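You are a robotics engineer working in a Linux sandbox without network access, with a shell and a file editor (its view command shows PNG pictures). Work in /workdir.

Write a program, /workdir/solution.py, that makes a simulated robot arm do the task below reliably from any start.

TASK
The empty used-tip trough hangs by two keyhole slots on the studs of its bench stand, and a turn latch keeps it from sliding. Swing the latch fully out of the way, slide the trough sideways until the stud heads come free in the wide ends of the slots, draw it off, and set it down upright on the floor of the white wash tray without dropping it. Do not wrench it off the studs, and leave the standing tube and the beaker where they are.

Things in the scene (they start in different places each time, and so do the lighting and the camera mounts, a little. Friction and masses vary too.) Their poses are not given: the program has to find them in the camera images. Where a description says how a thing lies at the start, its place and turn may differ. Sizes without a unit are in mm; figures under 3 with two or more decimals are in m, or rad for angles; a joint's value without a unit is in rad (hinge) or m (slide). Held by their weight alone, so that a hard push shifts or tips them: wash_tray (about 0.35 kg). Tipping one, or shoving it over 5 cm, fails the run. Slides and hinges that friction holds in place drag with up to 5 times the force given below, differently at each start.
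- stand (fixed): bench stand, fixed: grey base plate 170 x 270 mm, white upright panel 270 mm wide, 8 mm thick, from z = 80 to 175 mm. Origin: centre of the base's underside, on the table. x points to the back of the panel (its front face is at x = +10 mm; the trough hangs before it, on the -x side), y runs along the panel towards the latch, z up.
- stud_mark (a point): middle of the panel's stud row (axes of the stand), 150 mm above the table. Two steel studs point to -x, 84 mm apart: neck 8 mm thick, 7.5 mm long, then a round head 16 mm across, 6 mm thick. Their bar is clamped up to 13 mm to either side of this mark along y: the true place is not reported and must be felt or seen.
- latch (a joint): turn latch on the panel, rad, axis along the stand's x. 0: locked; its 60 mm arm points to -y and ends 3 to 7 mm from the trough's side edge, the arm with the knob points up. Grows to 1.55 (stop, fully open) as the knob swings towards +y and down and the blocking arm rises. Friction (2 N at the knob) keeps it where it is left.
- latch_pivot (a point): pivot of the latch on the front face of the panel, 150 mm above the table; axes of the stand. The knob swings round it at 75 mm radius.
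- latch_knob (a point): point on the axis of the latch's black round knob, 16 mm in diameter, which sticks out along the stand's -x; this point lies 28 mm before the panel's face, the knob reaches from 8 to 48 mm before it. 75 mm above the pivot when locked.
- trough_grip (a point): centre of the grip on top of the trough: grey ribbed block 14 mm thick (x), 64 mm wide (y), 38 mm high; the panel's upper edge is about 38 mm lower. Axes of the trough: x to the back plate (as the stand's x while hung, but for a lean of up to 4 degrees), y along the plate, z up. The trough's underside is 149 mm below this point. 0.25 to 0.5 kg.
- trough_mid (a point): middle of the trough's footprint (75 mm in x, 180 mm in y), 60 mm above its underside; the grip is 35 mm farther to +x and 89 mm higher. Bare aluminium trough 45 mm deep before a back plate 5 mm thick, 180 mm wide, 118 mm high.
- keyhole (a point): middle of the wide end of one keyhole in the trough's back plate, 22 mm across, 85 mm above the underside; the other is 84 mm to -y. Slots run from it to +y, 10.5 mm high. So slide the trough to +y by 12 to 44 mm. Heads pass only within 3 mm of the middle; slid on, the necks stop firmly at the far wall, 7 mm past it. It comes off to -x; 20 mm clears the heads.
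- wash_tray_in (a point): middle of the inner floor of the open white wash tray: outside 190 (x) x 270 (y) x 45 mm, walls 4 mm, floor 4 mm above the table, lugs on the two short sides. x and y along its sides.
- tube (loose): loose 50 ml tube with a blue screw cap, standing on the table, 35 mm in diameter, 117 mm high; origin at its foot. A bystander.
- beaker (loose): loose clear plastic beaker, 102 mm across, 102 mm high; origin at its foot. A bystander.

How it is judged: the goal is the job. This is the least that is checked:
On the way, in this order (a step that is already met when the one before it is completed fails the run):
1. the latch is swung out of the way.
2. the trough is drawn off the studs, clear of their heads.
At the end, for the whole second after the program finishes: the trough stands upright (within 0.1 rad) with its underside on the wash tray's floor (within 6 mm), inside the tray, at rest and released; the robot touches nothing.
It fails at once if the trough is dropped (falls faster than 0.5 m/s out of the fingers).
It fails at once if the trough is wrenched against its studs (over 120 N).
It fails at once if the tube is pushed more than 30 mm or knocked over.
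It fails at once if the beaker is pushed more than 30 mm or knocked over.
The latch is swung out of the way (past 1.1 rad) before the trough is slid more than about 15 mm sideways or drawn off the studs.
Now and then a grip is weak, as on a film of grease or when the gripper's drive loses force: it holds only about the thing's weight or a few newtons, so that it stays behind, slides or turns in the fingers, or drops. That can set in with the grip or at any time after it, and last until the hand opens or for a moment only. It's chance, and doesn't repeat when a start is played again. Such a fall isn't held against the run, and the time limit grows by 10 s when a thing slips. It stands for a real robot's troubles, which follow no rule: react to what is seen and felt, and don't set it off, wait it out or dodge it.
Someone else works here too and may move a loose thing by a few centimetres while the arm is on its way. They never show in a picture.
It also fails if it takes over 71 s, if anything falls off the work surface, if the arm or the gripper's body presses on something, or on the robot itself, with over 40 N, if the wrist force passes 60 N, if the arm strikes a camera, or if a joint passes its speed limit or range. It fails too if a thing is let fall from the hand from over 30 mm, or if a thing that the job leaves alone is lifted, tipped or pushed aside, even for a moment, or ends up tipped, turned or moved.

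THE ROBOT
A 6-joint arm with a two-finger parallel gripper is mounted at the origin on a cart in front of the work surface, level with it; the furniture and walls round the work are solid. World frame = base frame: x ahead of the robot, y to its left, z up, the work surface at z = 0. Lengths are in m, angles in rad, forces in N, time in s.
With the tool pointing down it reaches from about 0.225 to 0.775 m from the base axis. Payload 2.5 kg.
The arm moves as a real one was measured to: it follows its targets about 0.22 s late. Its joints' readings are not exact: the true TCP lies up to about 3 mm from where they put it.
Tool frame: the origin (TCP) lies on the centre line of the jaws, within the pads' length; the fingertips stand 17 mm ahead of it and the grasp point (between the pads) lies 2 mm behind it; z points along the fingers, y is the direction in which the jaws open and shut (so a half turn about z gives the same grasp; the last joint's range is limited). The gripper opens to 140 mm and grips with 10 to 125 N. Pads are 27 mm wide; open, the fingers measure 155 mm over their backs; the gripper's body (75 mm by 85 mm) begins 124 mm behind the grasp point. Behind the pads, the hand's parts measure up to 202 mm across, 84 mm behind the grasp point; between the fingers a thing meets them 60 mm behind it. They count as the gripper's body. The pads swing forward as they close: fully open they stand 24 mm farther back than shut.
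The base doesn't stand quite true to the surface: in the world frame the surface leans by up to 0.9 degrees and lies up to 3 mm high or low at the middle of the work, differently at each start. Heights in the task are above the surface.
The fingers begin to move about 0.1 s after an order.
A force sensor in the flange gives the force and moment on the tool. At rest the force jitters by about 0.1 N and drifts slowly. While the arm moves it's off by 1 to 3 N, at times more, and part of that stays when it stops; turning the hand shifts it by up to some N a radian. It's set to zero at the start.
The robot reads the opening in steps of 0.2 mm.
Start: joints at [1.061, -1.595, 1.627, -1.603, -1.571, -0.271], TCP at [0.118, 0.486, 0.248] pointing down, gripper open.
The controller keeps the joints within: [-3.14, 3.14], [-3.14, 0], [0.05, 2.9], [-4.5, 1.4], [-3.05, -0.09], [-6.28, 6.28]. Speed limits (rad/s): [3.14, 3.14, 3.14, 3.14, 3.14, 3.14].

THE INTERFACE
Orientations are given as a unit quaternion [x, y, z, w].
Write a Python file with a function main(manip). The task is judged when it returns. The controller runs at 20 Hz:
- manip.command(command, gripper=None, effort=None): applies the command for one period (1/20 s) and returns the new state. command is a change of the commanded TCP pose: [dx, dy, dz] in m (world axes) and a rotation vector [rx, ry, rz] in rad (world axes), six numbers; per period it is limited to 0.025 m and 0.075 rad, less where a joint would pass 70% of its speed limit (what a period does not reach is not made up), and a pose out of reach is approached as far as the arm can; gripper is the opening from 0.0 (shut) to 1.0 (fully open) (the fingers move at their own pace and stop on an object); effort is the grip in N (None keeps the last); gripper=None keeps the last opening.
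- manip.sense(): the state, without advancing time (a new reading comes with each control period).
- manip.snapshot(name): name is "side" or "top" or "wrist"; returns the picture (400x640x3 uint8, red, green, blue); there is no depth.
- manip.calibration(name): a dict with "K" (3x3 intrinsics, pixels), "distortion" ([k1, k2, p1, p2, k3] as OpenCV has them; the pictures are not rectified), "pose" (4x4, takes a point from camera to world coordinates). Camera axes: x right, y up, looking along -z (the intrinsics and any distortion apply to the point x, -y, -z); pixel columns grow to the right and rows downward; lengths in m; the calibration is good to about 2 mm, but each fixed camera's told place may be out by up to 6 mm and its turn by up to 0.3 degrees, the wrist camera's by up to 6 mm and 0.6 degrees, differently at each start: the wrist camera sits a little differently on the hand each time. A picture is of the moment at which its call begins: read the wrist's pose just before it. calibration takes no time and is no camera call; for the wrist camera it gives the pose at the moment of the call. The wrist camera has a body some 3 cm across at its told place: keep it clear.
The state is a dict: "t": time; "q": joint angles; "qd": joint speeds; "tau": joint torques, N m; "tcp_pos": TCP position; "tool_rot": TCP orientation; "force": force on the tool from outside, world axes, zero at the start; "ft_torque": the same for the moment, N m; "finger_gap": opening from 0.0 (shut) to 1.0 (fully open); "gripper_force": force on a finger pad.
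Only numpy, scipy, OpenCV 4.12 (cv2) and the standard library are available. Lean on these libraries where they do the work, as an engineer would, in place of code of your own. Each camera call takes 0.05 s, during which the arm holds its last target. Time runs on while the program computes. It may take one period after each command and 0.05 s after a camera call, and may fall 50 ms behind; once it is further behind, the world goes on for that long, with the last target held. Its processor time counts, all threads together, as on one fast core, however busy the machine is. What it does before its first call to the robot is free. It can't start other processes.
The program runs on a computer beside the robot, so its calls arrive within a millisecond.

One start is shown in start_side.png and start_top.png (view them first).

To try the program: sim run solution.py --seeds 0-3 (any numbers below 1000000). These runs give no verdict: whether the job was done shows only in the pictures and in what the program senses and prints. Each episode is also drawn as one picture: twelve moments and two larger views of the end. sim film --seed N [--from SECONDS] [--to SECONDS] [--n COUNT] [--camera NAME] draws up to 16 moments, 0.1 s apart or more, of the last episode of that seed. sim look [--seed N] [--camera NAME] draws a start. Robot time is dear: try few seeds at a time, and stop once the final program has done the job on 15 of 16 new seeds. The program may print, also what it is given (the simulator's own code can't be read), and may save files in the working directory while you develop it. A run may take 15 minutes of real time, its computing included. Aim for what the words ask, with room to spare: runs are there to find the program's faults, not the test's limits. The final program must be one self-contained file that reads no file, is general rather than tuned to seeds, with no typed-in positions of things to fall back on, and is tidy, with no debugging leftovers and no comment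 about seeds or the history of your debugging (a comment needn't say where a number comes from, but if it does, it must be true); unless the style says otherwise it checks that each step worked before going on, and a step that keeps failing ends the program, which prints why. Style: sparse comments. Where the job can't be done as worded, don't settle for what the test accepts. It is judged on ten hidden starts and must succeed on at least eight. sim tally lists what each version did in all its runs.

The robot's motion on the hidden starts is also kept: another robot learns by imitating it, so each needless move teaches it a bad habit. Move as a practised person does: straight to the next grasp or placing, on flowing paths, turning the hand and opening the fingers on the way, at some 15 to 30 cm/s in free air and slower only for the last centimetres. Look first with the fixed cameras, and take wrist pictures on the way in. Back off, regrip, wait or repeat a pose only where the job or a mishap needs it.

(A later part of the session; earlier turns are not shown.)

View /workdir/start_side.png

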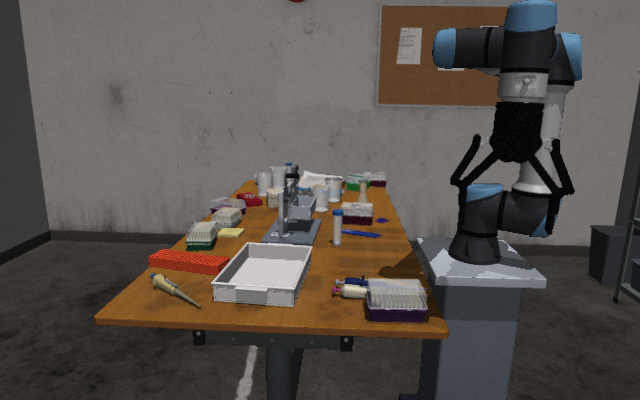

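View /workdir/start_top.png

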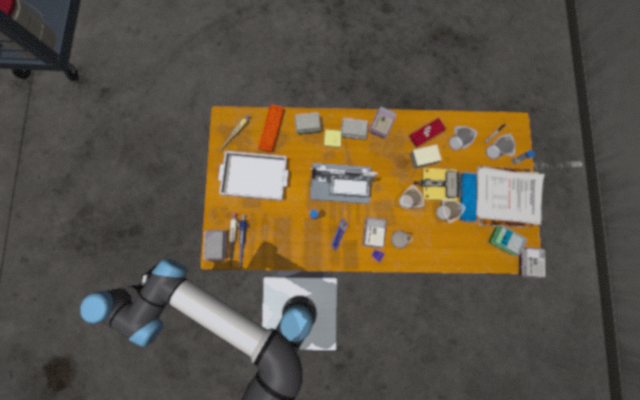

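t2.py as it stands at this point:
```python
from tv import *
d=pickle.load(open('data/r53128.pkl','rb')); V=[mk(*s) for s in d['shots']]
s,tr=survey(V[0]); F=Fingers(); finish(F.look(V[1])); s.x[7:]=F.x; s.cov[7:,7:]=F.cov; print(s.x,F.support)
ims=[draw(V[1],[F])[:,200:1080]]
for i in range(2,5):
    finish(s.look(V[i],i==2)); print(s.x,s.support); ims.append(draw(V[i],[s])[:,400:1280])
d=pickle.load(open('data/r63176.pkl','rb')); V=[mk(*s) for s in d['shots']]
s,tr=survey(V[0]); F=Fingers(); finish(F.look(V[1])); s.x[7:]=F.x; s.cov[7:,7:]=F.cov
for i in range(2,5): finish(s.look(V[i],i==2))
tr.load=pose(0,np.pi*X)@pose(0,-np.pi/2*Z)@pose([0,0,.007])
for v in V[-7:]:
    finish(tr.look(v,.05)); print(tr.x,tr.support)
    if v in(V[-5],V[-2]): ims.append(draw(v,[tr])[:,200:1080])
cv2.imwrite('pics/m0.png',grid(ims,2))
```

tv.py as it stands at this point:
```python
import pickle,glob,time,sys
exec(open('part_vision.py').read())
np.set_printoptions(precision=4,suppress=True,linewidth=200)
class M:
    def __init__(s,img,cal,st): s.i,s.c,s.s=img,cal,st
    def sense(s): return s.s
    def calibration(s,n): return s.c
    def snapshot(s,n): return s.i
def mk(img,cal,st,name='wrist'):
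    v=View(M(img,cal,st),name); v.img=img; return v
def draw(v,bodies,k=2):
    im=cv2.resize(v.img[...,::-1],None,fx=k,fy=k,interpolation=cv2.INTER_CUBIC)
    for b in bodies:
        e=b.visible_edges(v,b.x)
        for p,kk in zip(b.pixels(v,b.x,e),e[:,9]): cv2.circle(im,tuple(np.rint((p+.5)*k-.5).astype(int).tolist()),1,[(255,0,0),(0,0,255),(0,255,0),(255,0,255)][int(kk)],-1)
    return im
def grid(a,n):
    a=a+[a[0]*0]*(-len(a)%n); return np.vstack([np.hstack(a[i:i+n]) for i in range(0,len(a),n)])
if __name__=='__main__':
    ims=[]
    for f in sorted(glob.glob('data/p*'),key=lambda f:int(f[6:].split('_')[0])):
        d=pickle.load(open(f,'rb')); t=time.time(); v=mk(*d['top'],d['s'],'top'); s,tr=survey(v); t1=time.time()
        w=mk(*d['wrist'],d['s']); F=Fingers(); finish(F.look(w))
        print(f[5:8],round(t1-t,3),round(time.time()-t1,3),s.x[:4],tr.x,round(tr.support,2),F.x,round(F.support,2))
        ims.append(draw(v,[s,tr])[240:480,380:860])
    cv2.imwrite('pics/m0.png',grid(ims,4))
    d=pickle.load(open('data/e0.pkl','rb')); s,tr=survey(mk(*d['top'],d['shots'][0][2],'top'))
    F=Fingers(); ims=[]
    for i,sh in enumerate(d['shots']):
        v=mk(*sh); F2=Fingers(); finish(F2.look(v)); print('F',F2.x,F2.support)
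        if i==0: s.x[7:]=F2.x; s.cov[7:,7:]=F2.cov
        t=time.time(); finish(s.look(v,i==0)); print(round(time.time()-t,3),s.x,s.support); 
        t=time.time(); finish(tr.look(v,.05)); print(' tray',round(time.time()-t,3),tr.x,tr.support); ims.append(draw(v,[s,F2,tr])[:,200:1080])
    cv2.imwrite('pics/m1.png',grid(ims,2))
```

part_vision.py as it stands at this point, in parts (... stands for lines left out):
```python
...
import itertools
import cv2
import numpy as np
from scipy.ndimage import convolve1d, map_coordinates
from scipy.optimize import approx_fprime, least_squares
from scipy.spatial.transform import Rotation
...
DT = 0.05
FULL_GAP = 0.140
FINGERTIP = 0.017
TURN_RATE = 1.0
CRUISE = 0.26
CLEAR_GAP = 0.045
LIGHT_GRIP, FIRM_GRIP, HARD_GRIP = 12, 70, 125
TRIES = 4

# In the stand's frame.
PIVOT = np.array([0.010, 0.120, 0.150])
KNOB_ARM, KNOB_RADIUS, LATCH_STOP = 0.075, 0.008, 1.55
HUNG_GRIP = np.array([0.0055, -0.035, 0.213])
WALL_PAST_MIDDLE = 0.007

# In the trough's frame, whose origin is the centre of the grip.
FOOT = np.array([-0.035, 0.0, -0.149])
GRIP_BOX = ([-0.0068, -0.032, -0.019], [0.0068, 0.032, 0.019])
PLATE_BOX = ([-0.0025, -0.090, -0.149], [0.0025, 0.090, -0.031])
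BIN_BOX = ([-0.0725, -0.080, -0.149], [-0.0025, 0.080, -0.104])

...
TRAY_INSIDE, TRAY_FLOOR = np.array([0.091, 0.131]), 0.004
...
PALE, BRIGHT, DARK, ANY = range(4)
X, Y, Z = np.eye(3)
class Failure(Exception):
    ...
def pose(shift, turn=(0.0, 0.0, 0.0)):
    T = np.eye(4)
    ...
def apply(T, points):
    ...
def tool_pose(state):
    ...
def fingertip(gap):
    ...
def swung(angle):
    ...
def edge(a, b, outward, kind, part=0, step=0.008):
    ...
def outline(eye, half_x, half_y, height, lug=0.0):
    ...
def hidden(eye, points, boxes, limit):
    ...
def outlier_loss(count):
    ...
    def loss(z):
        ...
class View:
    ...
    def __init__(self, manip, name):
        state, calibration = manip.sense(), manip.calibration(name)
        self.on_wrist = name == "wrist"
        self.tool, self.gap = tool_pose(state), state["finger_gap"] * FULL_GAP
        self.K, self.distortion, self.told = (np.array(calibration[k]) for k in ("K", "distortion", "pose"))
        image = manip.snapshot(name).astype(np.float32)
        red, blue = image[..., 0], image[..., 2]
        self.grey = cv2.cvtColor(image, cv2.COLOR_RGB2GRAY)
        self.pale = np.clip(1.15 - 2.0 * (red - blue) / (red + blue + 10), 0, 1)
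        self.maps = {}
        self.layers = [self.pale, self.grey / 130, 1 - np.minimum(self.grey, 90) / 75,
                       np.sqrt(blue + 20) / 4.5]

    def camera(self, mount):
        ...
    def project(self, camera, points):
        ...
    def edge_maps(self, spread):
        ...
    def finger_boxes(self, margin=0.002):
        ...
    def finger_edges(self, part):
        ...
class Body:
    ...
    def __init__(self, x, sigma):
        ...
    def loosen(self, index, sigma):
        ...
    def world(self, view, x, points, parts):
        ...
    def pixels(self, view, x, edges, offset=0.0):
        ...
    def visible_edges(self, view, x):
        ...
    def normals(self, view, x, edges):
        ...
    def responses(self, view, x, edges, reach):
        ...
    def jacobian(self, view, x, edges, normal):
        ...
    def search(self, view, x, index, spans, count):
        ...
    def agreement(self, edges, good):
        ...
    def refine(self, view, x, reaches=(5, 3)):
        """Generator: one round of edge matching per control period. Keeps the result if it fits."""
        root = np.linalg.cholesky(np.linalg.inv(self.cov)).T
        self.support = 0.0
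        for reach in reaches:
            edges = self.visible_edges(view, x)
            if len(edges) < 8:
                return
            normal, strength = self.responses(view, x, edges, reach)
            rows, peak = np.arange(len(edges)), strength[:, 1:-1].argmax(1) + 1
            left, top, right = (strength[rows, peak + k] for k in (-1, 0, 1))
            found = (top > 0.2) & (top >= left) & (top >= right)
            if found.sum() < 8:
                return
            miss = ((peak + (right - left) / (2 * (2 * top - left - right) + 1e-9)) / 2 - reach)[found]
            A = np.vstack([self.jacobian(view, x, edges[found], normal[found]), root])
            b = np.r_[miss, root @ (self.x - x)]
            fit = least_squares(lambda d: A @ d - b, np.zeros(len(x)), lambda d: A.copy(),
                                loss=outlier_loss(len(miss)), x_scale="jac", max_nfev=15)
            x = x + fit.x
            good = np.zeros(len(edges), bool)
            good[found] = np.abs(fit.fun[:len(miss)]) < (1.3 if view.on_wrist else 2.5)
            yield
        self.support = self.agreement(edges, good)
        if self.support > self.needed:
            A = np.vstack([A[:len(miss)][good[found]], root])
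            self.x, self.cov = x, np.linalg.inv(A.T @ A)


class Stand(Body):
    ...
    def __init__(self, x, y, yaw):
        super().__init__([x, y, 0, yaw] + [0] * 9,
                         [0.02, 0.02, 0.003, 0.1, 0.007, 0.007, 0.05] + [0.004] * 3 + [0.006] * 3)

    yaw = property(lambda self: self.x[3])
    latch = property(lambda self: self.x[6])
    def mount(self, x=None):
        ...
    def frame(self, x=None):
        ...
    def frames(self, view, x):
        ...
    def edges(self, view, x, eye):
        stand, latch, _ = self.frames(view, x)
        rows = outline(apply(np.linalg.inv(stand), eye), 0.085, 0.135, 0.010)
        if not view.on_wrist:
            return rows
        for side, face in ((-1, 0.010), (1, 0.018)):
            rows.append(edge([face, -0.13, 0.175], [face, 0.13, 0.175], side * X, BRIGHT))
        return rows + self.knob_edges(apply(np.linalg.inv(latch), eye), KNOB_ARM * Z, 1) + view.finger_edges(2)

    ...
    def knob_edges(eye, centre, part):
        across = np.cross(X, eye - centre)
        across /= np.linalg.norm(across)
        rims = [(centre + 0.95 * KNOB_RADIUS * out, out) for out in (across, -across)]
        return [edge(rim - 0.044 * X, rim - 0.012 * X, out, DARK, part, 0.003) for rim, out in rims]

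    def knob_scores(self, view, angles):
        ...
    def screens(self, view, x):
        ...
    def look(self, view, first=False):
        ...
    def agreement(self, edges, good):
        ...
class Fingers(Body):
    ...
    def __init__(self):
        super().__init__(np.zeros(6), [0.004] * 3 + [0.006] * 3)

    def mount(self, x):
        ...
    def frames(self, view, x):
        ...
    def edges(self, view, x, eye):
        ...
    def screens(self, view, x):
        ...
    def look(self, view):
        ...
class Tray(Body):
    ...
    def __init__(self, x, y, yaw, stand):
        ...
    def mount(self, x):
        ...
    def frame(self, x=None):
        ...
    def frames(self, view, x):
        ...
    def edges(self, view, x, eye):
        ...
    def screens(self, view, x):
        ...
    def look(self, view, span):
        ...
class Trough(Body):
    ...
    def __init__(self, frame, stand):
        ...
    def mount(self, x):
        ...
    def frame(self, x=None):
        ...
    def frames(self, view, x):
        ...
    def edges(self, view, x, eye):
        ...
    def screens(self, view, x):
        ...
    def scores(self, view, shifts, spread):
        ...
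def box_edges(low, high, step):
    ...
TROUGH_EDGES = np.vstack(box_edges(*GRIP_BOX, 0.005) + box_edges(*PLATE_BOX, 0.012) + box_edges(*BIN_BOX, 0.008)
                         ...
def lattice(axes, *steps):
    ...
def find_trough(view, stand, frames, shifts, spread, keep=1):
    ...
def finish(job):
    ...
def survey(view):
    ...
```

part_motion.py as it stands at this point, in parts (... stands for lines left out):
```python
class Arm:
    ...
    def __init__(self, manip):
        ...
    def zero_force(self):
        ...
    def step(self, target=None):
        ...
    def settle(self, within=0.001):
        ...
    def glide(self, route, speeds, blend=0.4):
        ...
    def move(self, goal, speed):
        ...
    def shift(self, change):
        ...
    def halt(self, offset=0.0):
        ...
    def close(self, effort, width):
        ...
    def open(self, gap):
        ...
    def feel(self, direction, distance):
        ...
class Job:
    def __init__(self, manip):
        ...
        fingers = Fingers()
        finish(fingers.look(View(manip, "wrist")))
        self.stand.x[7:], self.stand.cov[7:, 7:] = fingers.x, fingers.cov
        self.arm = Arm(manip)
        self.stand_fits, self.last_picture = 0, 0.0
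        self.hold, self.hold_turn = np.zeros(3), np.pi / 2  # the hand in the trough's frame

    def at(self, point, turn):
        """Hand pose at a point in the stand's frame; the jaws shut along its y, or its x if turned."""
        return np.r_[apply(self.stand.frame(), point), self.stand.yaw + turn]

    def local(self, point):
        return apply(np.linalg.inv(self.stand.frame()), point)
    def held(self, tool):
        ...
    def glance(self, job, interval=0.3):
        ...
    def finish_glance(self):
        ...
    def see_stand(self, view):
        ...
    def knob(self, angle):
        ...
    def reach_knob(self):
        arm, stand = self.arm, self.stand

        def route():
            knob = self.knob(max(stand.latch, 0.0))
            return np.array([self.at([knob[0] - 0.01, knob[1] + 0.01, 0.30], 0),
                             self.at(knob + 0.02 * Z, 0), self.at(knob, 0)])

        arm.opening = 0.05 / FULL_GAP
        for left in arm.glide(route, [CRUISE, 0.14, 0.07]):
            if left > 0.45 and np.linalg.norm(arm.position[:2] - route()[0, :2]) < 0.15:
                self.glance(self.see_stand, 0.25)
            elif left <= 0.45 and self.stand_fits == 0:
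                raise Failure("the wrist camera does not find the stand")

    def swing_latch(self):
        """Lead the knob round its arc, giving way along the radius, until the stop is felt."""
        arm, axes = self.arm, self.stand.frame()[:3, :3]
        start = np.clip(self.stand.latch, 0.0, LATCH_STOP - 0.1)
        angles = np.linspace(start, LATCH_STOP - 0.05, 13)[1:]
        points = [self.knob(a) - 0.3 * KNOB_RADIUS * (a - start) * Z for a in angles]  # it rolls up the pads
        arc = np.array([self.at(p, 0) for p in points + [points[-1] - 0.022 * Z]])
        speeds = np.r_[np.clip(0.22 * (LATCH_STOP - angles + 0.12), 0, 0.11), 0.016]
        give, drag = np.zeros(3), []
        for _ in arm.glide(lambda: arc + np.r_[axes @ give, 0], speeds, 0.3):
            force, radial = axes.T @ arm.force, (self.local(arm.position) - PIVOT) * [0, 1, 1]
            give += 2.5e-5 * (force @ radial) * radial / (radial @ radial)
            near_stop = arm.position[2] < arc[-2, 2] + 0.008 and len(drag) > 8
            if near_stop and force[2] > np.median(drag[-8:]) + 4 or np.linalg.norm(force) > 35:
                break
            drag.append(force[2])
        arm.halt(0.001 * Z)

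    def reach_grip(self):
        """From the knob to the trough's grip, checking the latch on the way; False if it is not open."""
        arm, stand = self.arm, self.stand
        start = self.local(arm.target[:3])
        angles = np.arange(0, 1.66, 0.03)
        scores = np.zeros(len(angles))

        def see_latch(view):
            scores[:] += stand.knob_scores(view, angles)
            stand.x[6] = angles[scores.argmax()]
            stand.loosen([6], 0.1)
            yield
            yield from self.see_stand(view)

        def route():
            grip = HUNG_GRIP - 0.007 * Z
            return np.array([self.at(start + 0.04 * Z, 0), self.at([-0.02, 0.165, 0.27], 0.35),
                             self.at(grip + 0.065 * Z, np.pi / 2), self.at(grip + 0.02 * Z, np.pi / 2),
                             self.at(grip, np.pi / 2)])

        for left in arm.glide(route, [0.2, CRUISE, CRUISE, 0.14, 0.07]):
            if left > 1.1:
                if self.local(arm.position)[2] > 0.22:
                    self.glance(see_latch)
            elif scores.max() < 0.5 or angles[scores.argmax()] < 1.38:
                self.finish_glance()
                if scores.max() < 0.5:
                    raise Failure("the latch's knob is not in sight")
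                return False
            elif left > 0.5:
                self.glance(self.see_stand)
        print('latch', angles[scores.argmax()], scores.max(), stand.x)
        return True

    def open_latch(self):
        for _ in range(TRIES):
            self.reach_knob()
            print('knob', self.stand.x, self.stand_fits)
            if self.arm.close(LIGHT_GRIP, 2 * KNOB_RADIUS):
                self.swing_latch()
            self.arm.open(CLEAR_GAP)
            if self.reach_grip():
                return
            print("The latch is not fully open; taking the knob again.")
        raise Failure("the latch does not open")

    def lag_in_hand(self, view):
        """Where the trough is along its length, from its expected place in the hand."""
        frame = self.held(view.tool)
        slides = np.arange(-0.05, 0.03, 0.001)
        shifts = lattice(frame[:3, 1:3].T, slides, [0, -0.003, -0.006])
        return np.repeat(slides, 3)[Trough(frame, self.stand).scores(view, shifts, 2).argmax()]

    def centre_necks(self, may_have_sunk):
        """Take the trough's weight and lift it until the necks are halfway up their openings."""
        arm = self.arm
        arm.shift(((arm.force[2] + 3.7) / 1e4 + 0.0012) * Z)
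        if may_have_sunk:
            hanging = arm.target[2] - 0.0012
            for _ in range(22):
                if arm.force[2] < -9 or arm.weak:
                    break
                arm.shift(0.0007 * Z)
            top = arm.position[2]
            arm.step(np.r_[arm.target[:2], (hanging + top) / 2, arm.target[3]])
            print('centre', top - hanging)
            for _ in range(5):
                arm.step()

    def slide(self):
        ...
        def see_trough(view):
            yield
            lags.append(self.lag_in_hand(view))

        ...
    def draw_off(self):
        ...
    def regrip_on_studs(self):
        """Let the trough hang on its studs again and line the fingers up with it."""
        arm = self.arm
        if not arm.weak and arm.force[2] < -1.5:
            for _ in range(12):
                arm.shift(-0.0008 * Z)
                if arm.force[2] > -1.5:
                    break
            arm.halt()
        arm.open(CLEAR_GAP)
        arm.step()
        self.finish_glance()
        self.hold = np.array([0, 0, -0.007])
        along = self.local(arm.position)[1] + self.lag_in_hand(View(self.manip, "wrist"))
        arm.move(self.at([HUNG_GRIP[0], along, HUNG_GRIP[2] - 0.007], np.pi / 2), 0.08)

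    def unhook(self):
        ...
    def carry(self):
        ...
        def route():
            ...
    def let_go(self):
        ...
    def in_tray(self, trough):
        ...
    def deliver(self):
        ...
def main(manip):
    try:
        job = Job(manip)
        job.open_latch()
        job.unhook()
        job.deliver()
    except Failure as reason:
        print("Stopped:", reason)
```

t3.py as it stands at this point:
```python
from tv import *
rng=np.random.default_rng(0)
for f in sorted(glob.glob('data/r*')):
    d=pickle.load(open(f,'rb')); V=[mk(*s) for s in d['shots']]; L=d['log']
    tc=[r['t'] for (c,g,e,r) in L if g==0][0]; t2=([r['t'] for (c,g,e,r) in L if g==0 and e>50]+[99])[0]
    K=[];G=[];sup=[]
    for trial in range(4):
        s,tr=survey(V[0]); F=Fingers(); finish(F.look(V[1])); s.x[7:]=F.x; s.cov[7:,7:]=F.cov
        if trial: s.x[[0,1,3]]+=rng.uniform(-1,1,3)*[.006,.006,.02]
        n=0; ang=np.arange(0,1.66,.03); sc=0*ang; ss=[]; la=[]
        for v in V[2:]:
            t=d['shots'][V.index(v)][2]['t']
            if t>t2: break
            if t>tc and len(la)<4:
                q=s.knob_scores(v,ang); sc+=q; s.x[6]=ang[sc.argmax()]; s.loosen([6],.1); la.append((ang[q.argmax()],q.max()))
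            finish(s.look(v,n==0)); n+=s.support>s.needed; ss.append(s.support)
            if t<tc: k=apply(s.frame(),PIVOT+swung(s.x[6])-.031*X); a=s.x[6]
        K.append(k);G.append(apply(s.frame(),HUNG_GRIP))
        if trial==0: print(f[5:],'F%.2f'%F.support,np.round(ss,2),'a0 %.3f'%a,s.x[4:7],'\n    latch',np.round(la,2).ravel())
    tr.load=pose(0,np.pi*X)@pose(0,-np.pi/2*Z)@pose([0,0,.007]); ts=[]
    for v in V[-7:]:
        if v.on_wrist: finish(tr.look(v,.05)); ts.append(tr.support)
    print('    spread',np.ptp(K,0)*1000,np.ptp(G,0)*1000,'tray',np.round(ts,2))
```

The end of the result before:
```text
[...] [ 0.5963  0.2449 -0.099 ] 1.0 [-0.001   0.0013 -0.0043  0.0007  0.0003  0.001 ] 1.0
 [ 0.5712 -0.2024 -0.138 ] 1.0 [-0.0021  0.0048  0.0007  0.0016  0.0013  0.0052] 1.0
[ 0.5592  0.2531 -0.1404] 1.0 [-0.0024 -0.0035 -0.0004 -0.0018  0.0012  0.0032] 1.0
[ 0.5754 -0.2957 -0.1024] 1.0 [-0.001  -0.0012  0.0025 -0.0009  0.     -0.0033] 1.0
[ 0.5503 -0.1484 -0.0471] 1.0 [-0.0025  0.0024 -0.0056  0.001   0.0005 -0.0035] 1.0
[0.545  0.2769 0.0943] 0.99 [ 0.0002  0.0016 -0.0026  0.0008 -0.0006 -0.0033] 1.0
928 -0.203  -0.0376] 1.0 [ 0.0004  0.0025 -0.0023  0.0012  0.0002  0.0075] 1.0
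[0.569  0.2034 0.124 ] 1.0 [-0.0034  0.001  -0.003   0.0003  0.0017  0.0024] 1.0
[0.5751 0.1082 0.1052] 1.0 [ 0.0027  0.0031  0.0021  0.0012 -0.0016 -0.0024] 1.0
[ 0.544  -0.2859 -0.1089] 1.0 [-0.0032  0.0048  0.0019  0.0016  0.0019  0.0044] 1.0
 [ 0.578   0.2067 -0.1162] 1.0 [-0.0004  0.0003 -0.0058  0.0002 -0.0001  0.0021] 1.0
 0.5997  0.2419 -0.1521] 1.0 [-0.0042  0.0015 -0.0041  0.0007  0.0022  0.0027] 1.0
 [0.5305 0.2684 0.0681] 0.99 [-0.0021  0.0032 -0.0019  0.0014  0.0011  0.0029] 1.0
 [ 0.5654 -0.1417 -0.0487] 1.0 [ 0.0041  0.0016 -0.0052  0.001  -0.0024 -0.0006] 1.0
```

```bash
cd /workdir; cat > t2.py <<'E'
from tv import *
ims=[]
for name,show in (('r42508',(2,3,6)),('r41844',(8,)),('r31181',(1,))):
    d=pickle.load(open('data/%s.pkl'%name,'rb')); V=[mk(*s) for s in d['shots']]
    s,tr=survey(V[0]); F=Fingers(); finish(F.look(V[1])); s.x[7:]=F.x; s.cov[7:,7:]=F.cov; print(s.x,F.support)
    if 1 in show: ims.append(draw(V[1],[F])[:600,300:1280])
    tc=[r['t'] for (c,g,e,r) in d['log'] if g==0][0]; n=0; s.needed=0.1
    for i in range(2,9):
        if d['shots'][i][2]['t']>tc: s.x[6]=1.58; s.loosen([6],.1)
        finish(s.look(V[i],n==0)); n+=s.support>.55;print(s.x,s.support)
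        if i in show: ims.append(draw(V[i],[s])[:600,300:1280])
cv2.imwrite('pics/m0.png',grid(ims,2))
E
python3 t2.py
```

View /workdir/pics/m0.png

```text
[ 0.4758  0.1204  0.     -0.1951  0.      0.      0.     -0.0032  0.0048  0.0018  0.0016  0.0019  0.0044] 1.0
[ 0.4758  0.1204  0.     -0.1951  0.      0.      0.     -0.0032  0.0048  0.0018  0.0016  0.0019  0.0044] 0.0
[ 0.4875  0.1235  0.0005 -0.185  -0.0022 -0.005   0.0738 -0.0026  0.0054  0.0015 -0.0012  0.004   0.0035] 0.5
[ 0.488   0.1243 -0.0002 -0.1847 -0.0023 -0.0028  0.0716 -0.0022  0.0055  0.0014 -0.0015  0.0057  0.0035] 0.5
[ 0.4899  0.1235  0.0007 -0.1819 -0.0015 -0.0056  1.6158 -0.0022  0.0048  0.0013  0.0016  0.0058  0.0028] 0.7857142857142857
[ 0.4895  0.1232  0.0007 -0.1795 -0.0016 -0.0053  1.6828 -0.0023  0.0048  0.0012  0.0017  0.0055  0.0026] 0.7272727272727273
[ 0.4886  0.1236  0.0003 -0.1793 -0.0014 -0.0056  1.7068 -0.0019  0.0047  0.0011  0.002   0.0068  0.0021] 0.45454545454545453
[ 0.4876  0.1235  0.0002 -0.1788 -0.002  -0.0057  1.7114 -0.0019  0.0046  0.0009  0.0023  0.0068  0.0019] 0.45454545454545453
[ 0.5922 -0.1227  0.      0.1103  0.      0.      0.     -0.0034  0.001  -0.003   0.0004  0.0017  0.0023] 1.0
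[ 0.5926 -0.1228 -0.0004  0.1194 -0.0049  0.0027  0.0826 -0.003   0.0009 -0.0031  0.0005  0.0037  0.0023] 0.8181818181818182
[ 0.5927 -0.1231 -0.0005  0.1195 -0.0043  0.0023  0.0827 -0.0032  0.0008 -0.0031  0.0006  0.0028  0.0022] 0.9545454545454546
[ 0.5929 -0.1228 -0.001   0.1192 -0.0047  0.0011  0.0772 -0.003   0.0005 -0.0031  0.0018  0.0032  0.0019] 1.0
[ 0.5927 -0.1225 -0.0017  0.1195 -0.0041  0.0005  0.0749 -0.0029  0.0003 -0.0031  0.0028  0.0038  0.0018] 1.0
[ 0.5933 -0.1227 -0.0013  0.1195 -0.004  -0.0003  1.6164 -0.0027  0.0001 -0.0031  0.0036  0.0042  0.0011] 0.9545454545454546
[ 0.5928 -0.1227 -0.0015  0.1207 -0.0064  0.0018  1.6608 -0.0032  0.0006 -0.0032  0.0014  0.0023  0.0009] 0.8636363636363636
[ 0.5915 -0.1226 -0.0015  0.1205 -0.007   0.0029  1.5731 -0.0032  0.0008 -0.0032  0.0002  0.0022  0.0003] 0.22727272727272727
[ 0.5733 -0.2686  0.      0.1797  0.      0.      0.      0.0027  0.0035 -0.0016  0.0016 -0.0015 -0.0006] 0.7058823529411765
[ 0.5832 -0.2772 -0.0003  0.1894 -0.0019  0.0072  0.0653  0.0026  0.0024 -0.0016  0.0055 -0.0023 -0.0029] 1.0
[ 0.5833 -0.2772 -0.0007  0.1892 -0.0019  0.0052  0.0547  0.0025  0.0019 -0.0016  0.0077 -0.0028 -0.0032] 1.0
[ 0.5835 -0.2766 -0.0012  0.1889 -0.0028  0.0033  0.043   0.0027  0.0014 -0.0017  0.0098 -0.0019 -0.0031] 1.0
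[ 0.5834 -0.2765 -0.0014  0.1892 -0.0036  0.0027  0.037   0.0028  0.0012 -0.0018  0.0103 -0.0016 -0.0027] 1.0
[ 0.5835 -0.2772 -0.0016  0.1894 -0.0055  0.0025  1.4898  0.0026  0.0012 -0.0018  0.0103 -0.0024 -0.0027] 1.0
[ 0.5835 -0.2772 -0.0019  0.1896 -0.006   0.003   1.4799  0.0026  0.0013 -0.0019  0.0098 -0.0026 -0.0026] 1.0
[ 0.5831 -0.2771 -0.002   0.19   -0.006   0.0047  1.573   0.0024  0.0017 -0.002   0.0084 -0.0032 -0.0024] 1.0
```

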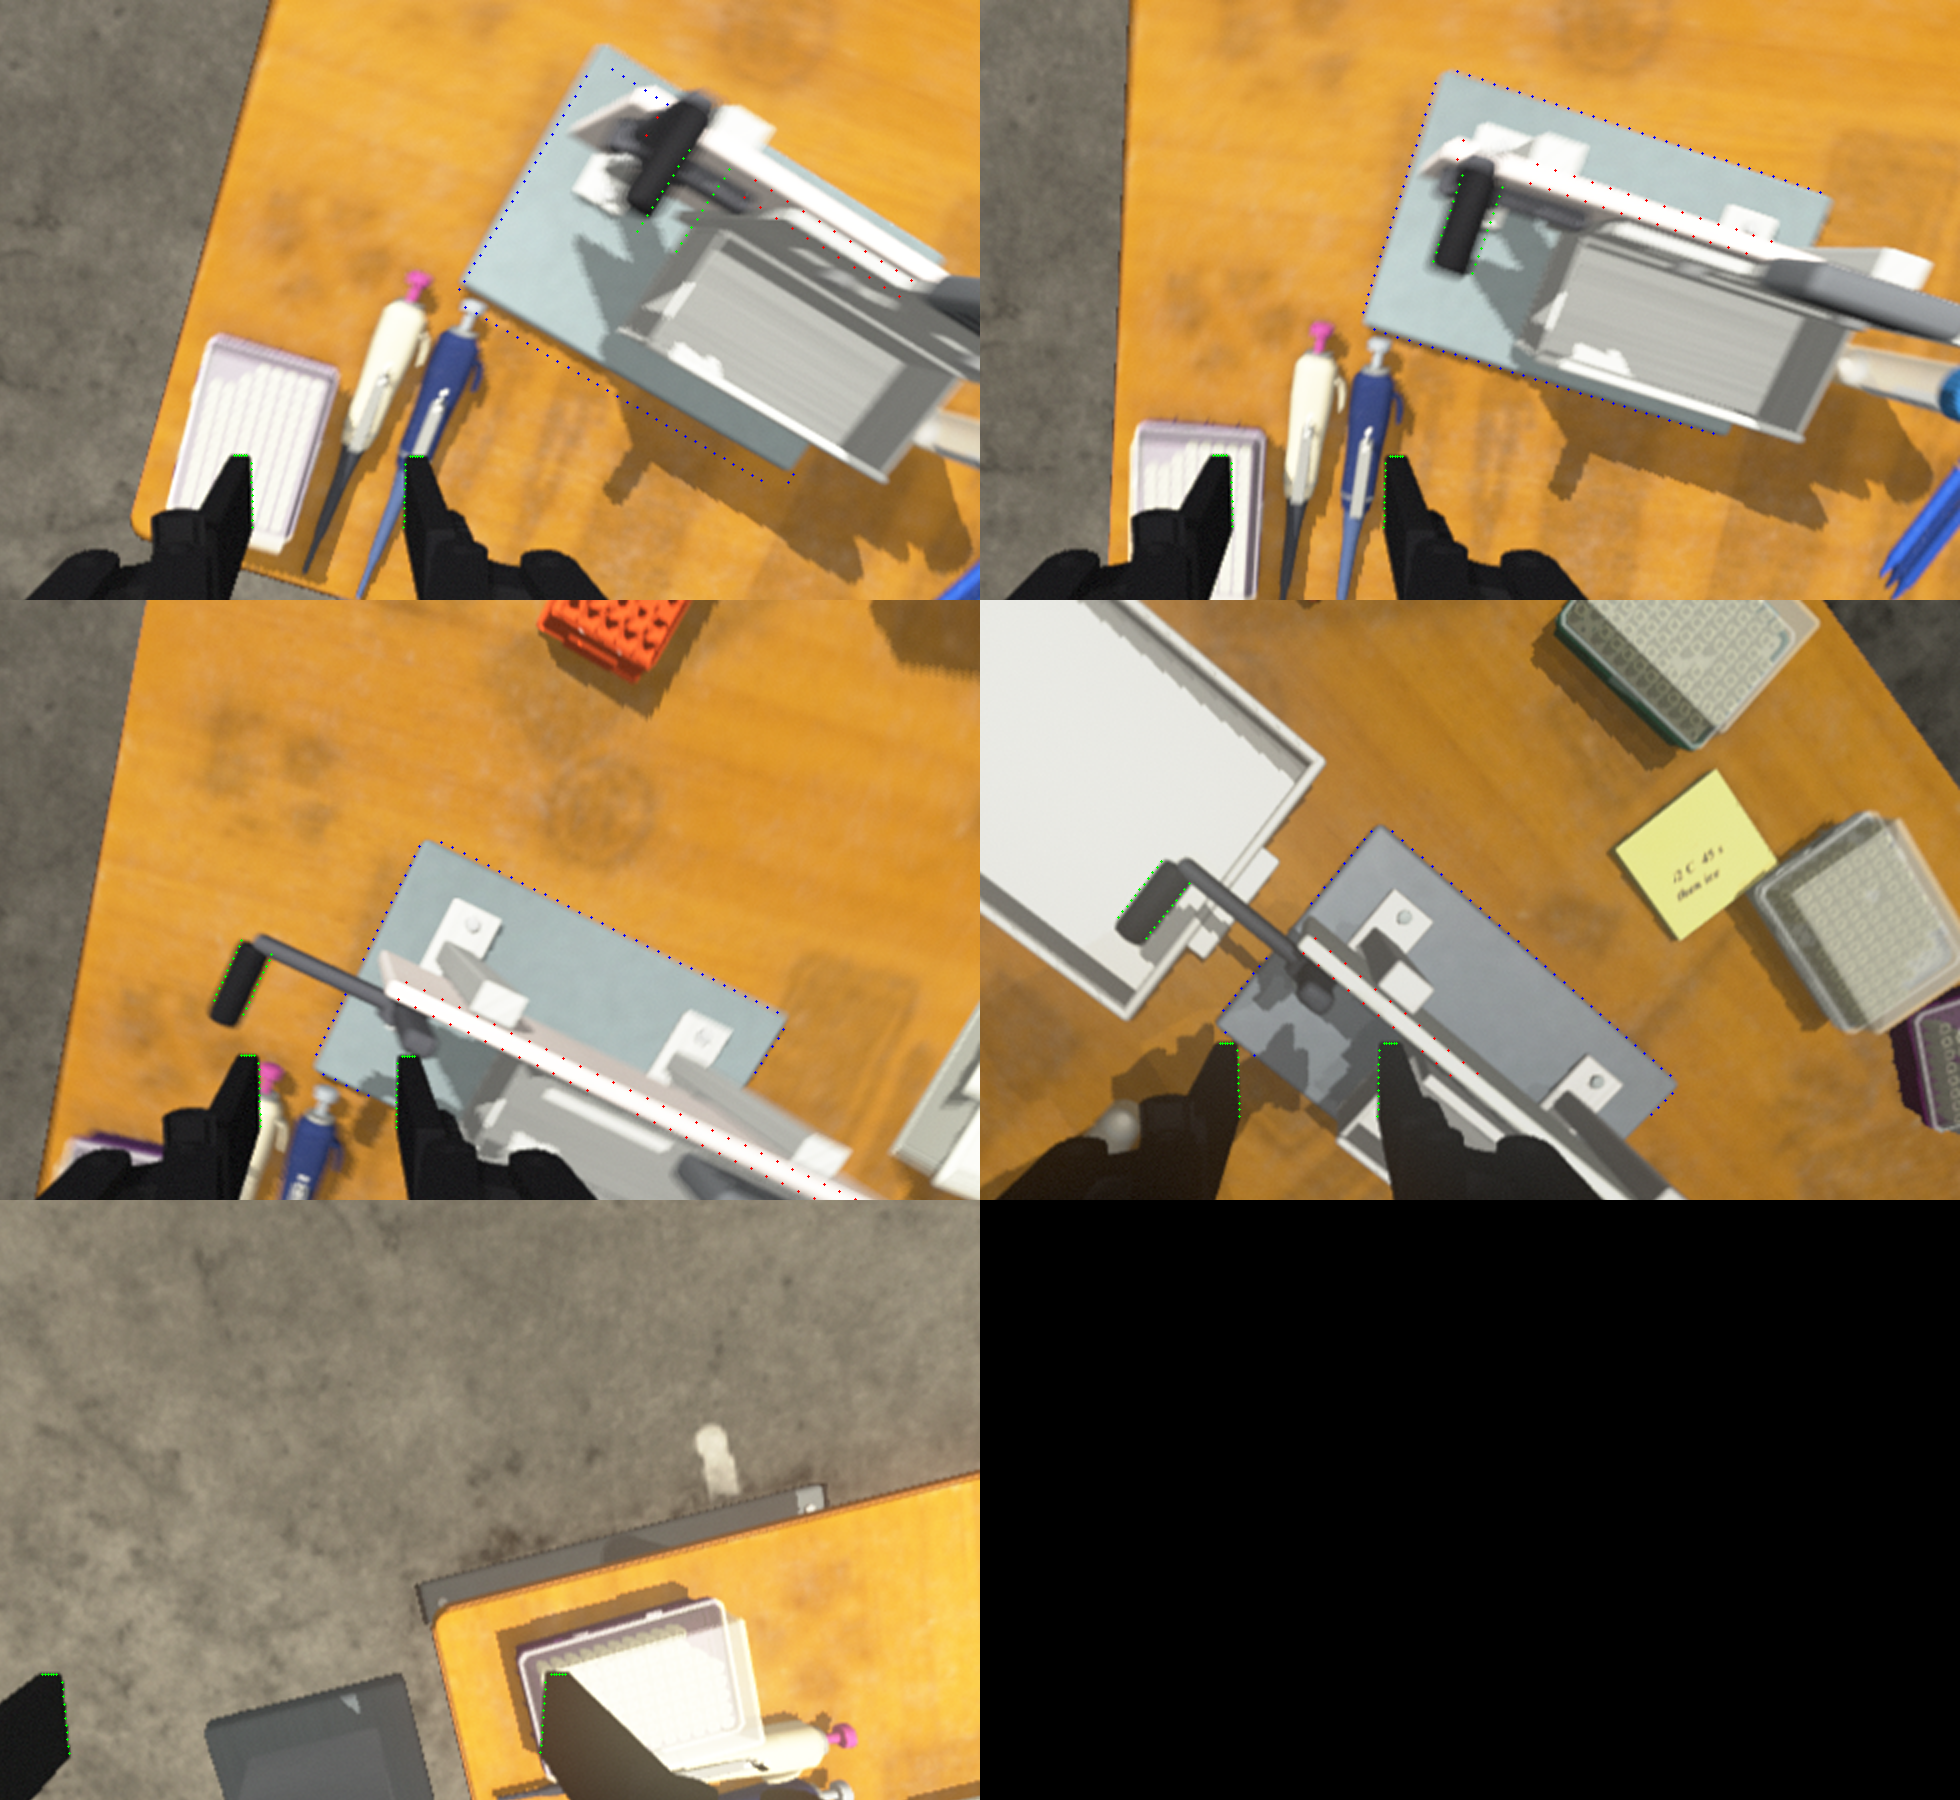

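```bash
cd /workdir; python3 - <<'E'
s=open('part_vision.py').read()
s=s.replace('''1 - np.minimum(self.grey, 90) / 75,
                       np.sqrt(blue + 20) / 4.5]''','''-0.75 * np.log(self.grey + 30), np.sqrt(blue + 20) / 4.5]''')
s=s.replace('''        self.maps = {}
''','''        self.noise = 1 + np.abs(state["qd"]).max() if self.on_wrist else 2.0  # pixels; motion blurs
        self.maps = {}
''')
s=s.replace('''self.jacobian(view, x, edges[found], normal[found]), root])
            b = np.r_[miss,''','''self.jacobian(view, x, edges[found], normal[found]) / view.noise, root])
            b = np.r_[miss / view.noise,''').replace("< (1.3 if view.on_wrist else 2.5)","< 1.2")
s=s.replace("0.95 * KNOB_RADIUS","KNOB_RADIUS")
s=s.replace('''        return rows + self.knob_edges(apply(np.linalg.inv(latch), eye), KNOB_ARM * Z, 1) + view.finger_edges(2)''','''        if self.follow_knob:
            rows += self.knob_edges(apply(np.linalg.inv(latch), eye), KNOB_ARM * Z, 1)
        return rows + view.finger_edges(2)''')
s=s.replace('''[0.004] * 3 + [0.006] * 3)

    yaw =''','''[0.004] * 3 + [0.006] * 3)
        self.follow_knob = True

    yaw =''')
s=s.replace("super().__init__([x, y, 0, yaw] + [0] * 9,","super().__init__([x, y, 0, yaw] + [0] * 9,")
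open('part_vision.py','w').write(s)

s=open('part_motion.py').read()
s=s.replace('''        arm.opening = 0.05 / FULL_GAP
''','''        arm.opening, stand.follow_knob = 0.05 / FULL_GAP, True
''')
s=s.replace('''until the stop is felt."""''','''until the stop; True if that is felt."""''')
s=s.replace('''            if near_stop and force[2] > np.median(drag[-8:]) + 4 or np.linalg.norm(force) > 35:
                break
            drag.append(force[2])
        arm.halt(0.001 * Z)
''','''            stopped = near_stop and force[2] > np.median(drag[-8:]) + 4
            if stopped or np.linalg.norm(force) > 35:
                break
            drag.append(force[2])
        arm.halt(0.001 * Z)
        return stopped
''')
s=s.replace("def reach_grip(self):","def reach_grip(self, least_angle):")
s=s.replace('''            stand.x[6] = angles[scores.argmax()]
            stand.loosen([6], 0.1)
''','''            stand.x[6] = angles[scores.argmax()]
''').replace('''        scores = np.zeros(len(angles))
''','''        scores = np.zeros(len(angles))
        stand.follow_knob = False
''')
s=s.replace('''            elif scores.max() < 0.5 or angles[scores.argmax()] < 1.38:
                self.finish_glance()
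                if scores.max() < 0.5:
                    raise Failure("the latch's knob is not in sight")
                return False
''','''            elif scores.max() < 0.3:
                raise Failure("the latch's knob is not in sight")
            elif stand.latch < least_angle:
                self.finish_glance()
                stand.loosen([6], 0.1)
                return False
''')
s=s.replace('''            if self.arm.close(LIGHT_GRIP, 2 * KNOB_RADIUS):
                self.swing_latch()
''','''            stop_felt = self.arm.close(LIGHT_GRIP, 2 * KNOB_RADIUS) and self.swing_latch()
            print('felt', stop_felt)
''').replace("if self.reach_grip():","if self.reach_grip(1.25 if stop_felt else 1.48):")
a=s.index("    def lag_in_hand"); b=s.index("    def centre_necks")
s=s[:a]+'''    def slip(self, view, deepest):
        """How far the trough has moved in the hand, along its length and upwards."""
        frame = self.held(view.tool)
        slips = lattice([Y, Z], np.arange(-0.045, 0.03, 0.001), np.arange(0.003, -deepest, -0.003))
        return slips[Trough(frame, self.stand).scores(view, slips @ frame[:3, :3].T, 2).argmax()]

'''+s[b:]
s=s.replace("lags.append(self.lag_in_hand(view))","lags.append(self.slip(view, 0.007)[1])").replace('self.lag_in_hand(View(self.manip, "wrist"))','self.slip(View(self.manip, "wrist"), 0.01)[1]')
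a=s.index("    def carry"); b=s.index("def main")
s=s[:a]+'''    def way_out(self, height):
        """Waypoints and speeds that lift the hand to a height and lead the trough past the stand."""
        here, turn = self.local(self.arm.target[:3]), self.arm.target[3] - self.stand.yaw
        if self.side * here[1] > PAST_STAND - 0.01:
            return [self.at([*here[:2], height], turn)], [0.22]
        front = min(here[0], HUNG_GRIP[0] + self.hold[0] - 0.027)
        return [self.at([front, here[1], min(here[2] + 0.012, height)], turn), self.at([front, here[1], height], turn),
                self.at([front, self.side * PAST_STAND, height], self.hold_turn)], [0.1, 0.22, CRUISE]

    def carry(self):
        """Bring the trough down on the tray's floor; False if it is lost or meets something else."""
        arm, tray, width = self.arm, self.tray, self.arm.gap
        height = self.hold[2] - FOOT[2] + (0.18 if self.side > 0 else 0.145)  # over the knob, or the tube
        lead, speeds = self.way_out(height)
        tray.load, sinks = self.held(np.eye(4)), [0.0, 0.0]
        gentle = 0.007

        def route():
            spot = self.hold - FOOT + TRAY_FLOOR * Z
            down = [[*spot[:2], height - 0.01], spot + 0.05 * Z, spot + gentle * Z]
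            return np.array(lead + [np.r_[apply(tray.frame(), p), tray.yaw + self.hold_turn] for p in down])

        def see_tray(view):
            yield from tray.look(view, 0.05)
            sinks.append(-self.slip(view, 0.04)[2])

        for left in arm.glide(route, speeds + [CRUISE, 0.22, 0.09], 0.5):
            if arm.gap < width - 0.006 or np.linalg.norm(arm.force) > 20:
                arm.halt()
                return False
            if arm.weak or min(sinks[-2:]) > 0.01:
                gentle, arm.effort = 0.045, HARD_GRIP  # it may hang lower now
            if left > 0.3 and np.linalg.norm(arm.position[:2] - route()[-1, :2]) < 0.1:
                self.glance(see_tray, 0.35)
        floor = route()[-1, 2] - gentle
        touch = arm.feel(-1, gentle + 0.012)
        print('touch', touch and touch - floor, tray.x, tray.support, np.round(sinks, 3))
        return touch is None or touch < floor + gentle + 0.005

    def let_go(self):
        """Open and withdraw; the trough, if it is seen where it was left."""
        arm = self.arm
        expected = self.held(tool_pose(arm.state))
        expected[2, 3] = apply(self.tray.frame(), TRAY_FLOOR * Z - FOOT)[2]
        arm.open(arm.gap + 0.03)
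        arm.step()
        arm.move(arm.target + [0, 0, 0.08, 0], 0.2)
        self.finish_glance()
        steps = np.arange(-0.03, 0.031, 0.002)
        return find_trough(View(self.manip, "wrist"), self.stand, [expected], lattice([X, Y], steps, steps), 2)

    def find_fallen(self):
        """Look down on the place where the trough left the hand."""
        arm = self.arm
        last = self.held(tool_pose(arm.state))
        yaw = np.arctan2(last[1, 0], last[0, 0])
        self.finish_glance()
        self.tray.load = None
        above = np.r_[apply(last, [-0.03, 0, 0])[:2], 0.31, yaw]
        clear = np.r_[arm.target[:2], max(arm.target[2], 0.27), arm.target[3]]
        for _ in arm.glide(lambda: np.array([clear, above]), 0.2):
            if arm.position[2] > 0.26:
                arm.opening = 1.0
        arm.settle()
        view = View(self.manip, "wrist")
        finish(self.tray.look(view, 0.05))
        ground = apply(self.stand.frame(), [*self.local(last[:3, 3])[:2], 0.005])[2]
        foot = np.r_[apply(last, FOOT)[:2], ground]
        steps = np.arange(-0.1, 0.101, 0.005)
        for tilts in ([0 * X], [0.22 * X, -0.22 * X, 0.25 * Y, -0.25 * Y]):
            frames = [pose(foot + 0.07 * np.linalg.norm(tilt) * Z, (yaw + turn) * Z) @ pose(0, tilt) @ pose(-FOOT)
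                      for turn in np.linspace(-0.8, 0.8, 21) for tilt in tilts]
            trough = find_trough(view, self.stand, frames, lattice([X, Y], steps, steps), 3, keep=5)
            print('fallen', trough.x, trough.support)
            if trough.support > 0.5:
                return trough
        raise Failure("the trough has fallen and is not seen standing")

    def in_tray(self, trough):
        frame = np.linalg.inv(self.tray.frame()) @ trough.frame()
        corners = apply(frame, FOOT + lattice([X, Y], [-0.0375, 0.0375], [-0.09, 0.09]))
        print('end', round(trough.support, 2), frame[:3, 3], frame[2, :3])
        return frame[2, 2] > np.cos(0.08) and (np.abs(corners[:, :2]) < TRAY_INSIDE + 0.003).all()

    def pick_up(self, trough):
        """Take a standing trough by the ends of its grip, which are free even beside the panel."""
        arm, frame = self.arm, trough.frame()
        yaw = np.arctan2(frame[1, 0], frame[0, 0])
        grip = self.local(frame[:3, 3])
        aside = np.clip(-0.02 - grip[0], -0.008, 0) if abs(grip[1]) < 0.2 else 0.0
        self.hold, self.hold_turn = np.array([aside, 0, -0.005]), 0.0
        grasp = np.r_[frame[:3, 3] + apply(pose(0, yaw * Z), self.hold), yaw]
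        route = grasp + np.outer([0.09, 0.04, 0.0], [0, 0, 1, 0])
        arm.opening = 0.1 / FULL_GAP
        arm.zero_force()
        for _ in arm.glide(lambda: route, [0.2, 0.14, 0.04]):
            if np.linalg.norm(arm.force) > 12:
                arm.halt()
                return False
        for _ in range(2):
            if arm.close(FIRM_GRIP, 0.064) and not arm.weak:
                return True
            arm.open(0.1)
            arm.step()
        return False

    def deliver(self):
        holding = True
        for _ in range(TRIES):
            width = self.arm.gap
            if holding and self.carry():
                trough = self.let_go()
                if trough.support > trough.needed and self.in_tray(trough):
                    return
            elif holding and self.arm.gap > width - 0.006:
                print("The trough met something; lifting it for another try.")
                continue
            print("The trough is not where it should be; looking for it.")
            trough = self.find_fallen()
            if self.in_tray(trough):
                return
            holding = self.pick_up(trough)
        raise Failure("the trough cannot be stood in the tray")


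'''+s[b:]
s=s.replace('''    def at(self, point''','''    @property
    def side(self):
        """1 if the tray lies beyond the latch, -1 if at the stand's other end."""
        return np.sign(self.local(self.tray.frame()[:3, 3])[1])

    def at(self, point''')
s=s.replace('''        job.deliver()
''','''        job.deliver()
        print("The trough stands in the wash tray.")
''')
open('part_motion.py','w').write(s)
s=open('part_vision.py').read()
s=s.replace("WALL_PAST_MIDDLE = 0.007","WALL_PAST_MIDDLE = 0.007\nPAST_STAND = 0.245")
open('part_vision.py','w').write(s)
s=open('t3.py').read()
s=s.replace("if t>tc and len(la)<4:","if t>tc: s.follow_knob=False\n            if t>tc and v.tool[2,3]>.22 and t<t2-1.15:").replace("s.loosen([6],.1); ","").replace("range(4)","range(2)")
s+='''    H=tr.load; out=[]
    for v in V[2:]:
        if v.on_wrist and v.gap<.02:
            fr=v.tool@H; sl=lattice([Y,Z],np.arange(-.045,.03,.001),np.arange(.003,-.04,-.003)); out.append(tuple((sl[Trough(fr,s).scores(v,sl@fr[:3,:3].T,2).argmax()][1:]*1000).round().astype(int).tolist()))
    print('    slip',*out)
'''
open('t3.py','w').write(s)
E
OMP_NUM_THREADS=1 python3 t3.py
```

```text
r18023.pkl F1.00 [1. 1. 1. 1. 1. 1. 1. 1. 1.] a0 0.035 [-0.0088 -0.0095  1.5909] 
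    latch [1.65 0.69 1.62 0.78 1.56 0.77 1.59 0.74]
    spread [0.0023 0.003  0.0176] [0.002  0.0119 0.0015] tray [0.   0.   1.   1.   1.   1.   0.93]
    slip (-2, -6) (-2, -6) (-2, -6) (-4, -12) (-4, -12) (-4, -12) (-4, -12)
r21616.pkl F1.00 [0.95 1.   1.   1.   0.98 1.   1.   1.   1.   1.   1.   1.   1.  ] a0 0.046 [ 0.0019 -0.0017  1.6204] 
    latch [1.65 0.84 1.65 0.88 1.65 0.88 1.62 0.83 1.62 0.75 1.59 0.74]
    spread [0.0032 0.0026 0.0068] [0.002  0.0099 0.0071] tray [0.96 0.98 1.   0.75 0.64 0.43]
    slip (1, -3) (1, -3) (-1, -6) (1, -3) (1, -3) (1, -3) (1, 0) (-1, -6) (1, -3) (1, -3) (1, -3) (1, -3) (1, -3) (1, -3) (1, -3) (1, -3) (1, -3) (1, -3) (0, -6) (0, -6) (1, -3) (0, -6) (0, -3) (0, -6)
r31181.pkl F0.94 [0.91 0.64 0.97 1.   0.96 1.   1.   0.97 1.   1.   1.   0.98 1.  ] a0 0.030 [-0.008   0.0071  1.5903] 
    latch [1.44 0.53 1.44 0.5  1.35 0.38 1.59 0.33 1.59 0.37 1.59 0.35]
    spread [0.0013 0.0013 0.0062] [0.0018 0.0057 0.0031] tray [1.   1.   1.   1.   1.   0.95]
    slip (0, -3) (0, -3) (0, -3) (0, -3) (0, -3) (0, -3) (0, 0) (0, -3) (0, -3) (0, -3) (0, -3) (0, -3) (0, -3) (0, -3) (0, 0) (0, 0) (-1, -3) (-1, 0) (-2, -6) (-2, -6) (-2, -6) (-2, -6)
r41844.pkl F1.00 [0.36 0.36 1.   1.   0.96 1.   1.   1.   1.   1.  ] a0 0.060 [-0.0089  0.0067  1.5894] 
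    latch [1.47 0.55 1.56 0.53 1.59 0.58]
    spread [0.0042 0.0019 0.0017] [0.0017 0.0042 0.0022] tray [0.   0.   0.71 0.98 0.95 0.95 0.95]
    slip (-1, -3) (-1, -3) (-1, -3) (-1, -3) (-2, -9) (-2, -9) (-1, -3)
r42508.pkl F1.00 [0.   0.45 0.95 0.93 1.   1.   1.   1.  ] a0 0.068 [-0.0026 -0.0057  1.6467] 
    latch [1.38 0.59 1.65 0.43 1.65 0.38]
    spread [0.0024 0.0039 0.0037] [0.0042 0.0052 0.0057] tray [0.   0.   1.   1.   1.   0.96 1.  ]
    slip (0, -6) (0, -6) (0, -6) (0, -6) (-1, -9) (-2, -9) (-1, -9)
r48133.pkl F1.00 [1.   1.   1.   1.   0.96 1.   1.   1.   1.   1.   1.   1.   1.  ] a0 0.063 [-0.0046 -0.0148  1.6207] 
    latch [1.65 0.52 1.65 0.6  1.41 0.6  1.62 0.9  1.62 0.91 1.62 0.85]
    spread [0.0011 0.0027 0.0061] [0.0021 0.0033 0.0082] tray [0.7  0.98 1.   1.   1.   0.92]
    slip (0, -3) (0, -3) (0, -3) (0, -3) (0, -3) (0, -3) (0, -3) (0, -3) (0, -3) (0, -3) (0, -3) (0, -3) (1, -3) (0, -3) (0, -3) (0, -3) (-1, -6) (-1, -6) (-1, -6) (-1, -6) (-1, -6)
r53128.pkl F1.00 [0.73 1.   1.   1.   1.   1.   1.   1.   0.98] a0 0.059 [-0.003   0.0074  1.5904] 
    latch [1.65 0.92 1.59 0.87 1.59 0.99]
    spread [0.0007 0.0003 0.0066] [0.0018 0.0028 0.0036] tray [1. 1. 1. 1. 1. 0. 1.]
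    slip
r57418.pkl F1.00 [0.95 1.   1.   1.   0.96 1.   0.97 1.   1.   1.   1.   1.   0.98 1.  ] a0 -0.014 [ 0.0027 -0.0005  1.6207] 
    latch [1.65 0.88 1.65 0.89 1.65 0.92 1.62 0.9  1.62 0.89 1.62 0.54]
    spread [0.0013 0.0015 0.004 ] [0.0014 0.0057 0.0039] tray [1.   1.   1.   1.   1.   0.98]
    slip (-3, -3) (-3, -3) (-3, -3) (-3, -3) (-3, -3) (-3, -3) (-3, -3) (-3, -3) (-3, -3) (-3, -3) (-3, -3) (-3, -3) (-3, -3) (-3, -3) (-3, -3) (-3, -3) (-3, -3) (-3, -3) (-4, -6) (-6, -9) (-6, -9) (-4, -6)
r610.pkl F1.00 [0.59 1.   0.97 1.   0.96 1.   0.91 0.82 1.   1.   1.   1.   1.  ] a0 0.028 [-0.0067  0.006   1.5903] 
    latch [1.53 0.76 1.53 0.68 1.56 0.84 1.56 0.86 1.59 0.9  1.59 0.89]
    spread [0.0049 0.0011 0.0086] [0.0004 0.0145 0.0063] tray [1. 1. 1. 1. 1. 1.]
    slip (-2, -3) (-3, -6) (-3, -6) (-3, -6) (-2, -3) (-2, -3) (-2, 0) (-2, -3) (-3, -6) (-3, -6) (-3, -6) (-3, -6) (-3, -6) (-3, -6) (-3, -9) (-3, -9) (-2, -6) (-2, -3) (-2, -3) (-3, -6) (-3, -6) (-3, -6) (-3, -6)
r63176.pkl F1.00 [0.95 0.95 1.   1.   1.   1.   1.   1.   1.   1.  ] a0 0.024 [ 0.0013 -0.0076  1.59  ] 
    latch [1.65 0.5  1.65 0.66 1.59 0.85 1.59 0.8 ]
    spread [0.0027 0.0003 0.0023] [0.0004 0.0059 0.0002] tray [0.   0.   0.89 0.98 0.98 0.95 0.77]
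    slip (-2, -6) (-2, -6) (-1, -6) (-3, -6) (-4, -9) (-4, -9) (-4, -9)
r75204.pkl F1.00 [0.82 1.   1.   1.   0.96 1.   1.   1.   1.   1.   1.   1.   1.   1.  ] a0 0.034 [ 0.0033 -0.0045  1.6491] 
    latch [1.65 0.9  1.65 0.85 1.65 0.86 1.65 0.86 1.62 0.77 1.65 0.6 ]
    spread [0.0008 0.0008 0.0008] [0.0005 0.003  0.0016] tray [1.   1.   1.   1.   0.78 0.97]
    slip (0, -3) (0, -3) (-2, -6) (-4, -6) (-8, -6) (-8, -6) (-8, -3) (-8, -3) (-8, -3) (-8, -6) (-8, -6) (-8, -6) (-8, -6) (-8, -9) (-8, -6) (-8, -6) (-8, -3) (-8, -3) (-10, -12) (-10, -12) (-10, -12) (-11, -12)
r81763.pkl F1.00 [0.86 0.95 1.   1.   1.   1.   1.   1.   0.98] a0 0.026 [-0.0032  0.0042  1.5912] 
    latch [1.65 0.49 1.62 0.46 1.59 0.47]
    spread [0.0016 0.     0.0035] [0.0005 0.0008 0.0006] tray [0. 0. 1. 1. 1. 1. 1.]
    slip (-2, -3) (-2, -3) (-2, -3) (-4, -6) (-4, -9) (-3, -6) (-4, -9)
r82699.pkl F1.00 [0.77 0.86 1.   1.   1.   1.   1.   1.   1.  ] a0 0.034 [-0.0038  0.0001  1.5608] 
    latch [1.59 0.95 1.59 0.86 1.56 0.76]
    spread [0.0071 0.0008 0.0068] [0.0062 0.0006 0.009 ] tray [0. 0. 1. 1. 1. 1. 1.]
    slip (-2, -3) (-3, -6) (-2, -3) (-3, -3) (-5, -9) (-5, -9) (-5, -9)
r94383.pkl F0.97 [1. 1. 1. 1. 1. 1. 1. 1. 1.] a0 0.037 [-0.0028  0.007   1.6222] 
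    latch [1.32 0.52 1.65 0.84 1.62 0.67 1.59 0.59]
    spread [0.0015 0.0008 0.0042] [0.0008 0.0042 0.0028] tray [0.   0.   1.   1.   1.   1.   0.86]
    slip (-1, -3) (-2, -3) (-1, -3) (-2, -3) (-2, -3) (-2, -3) (-4, -6)
```

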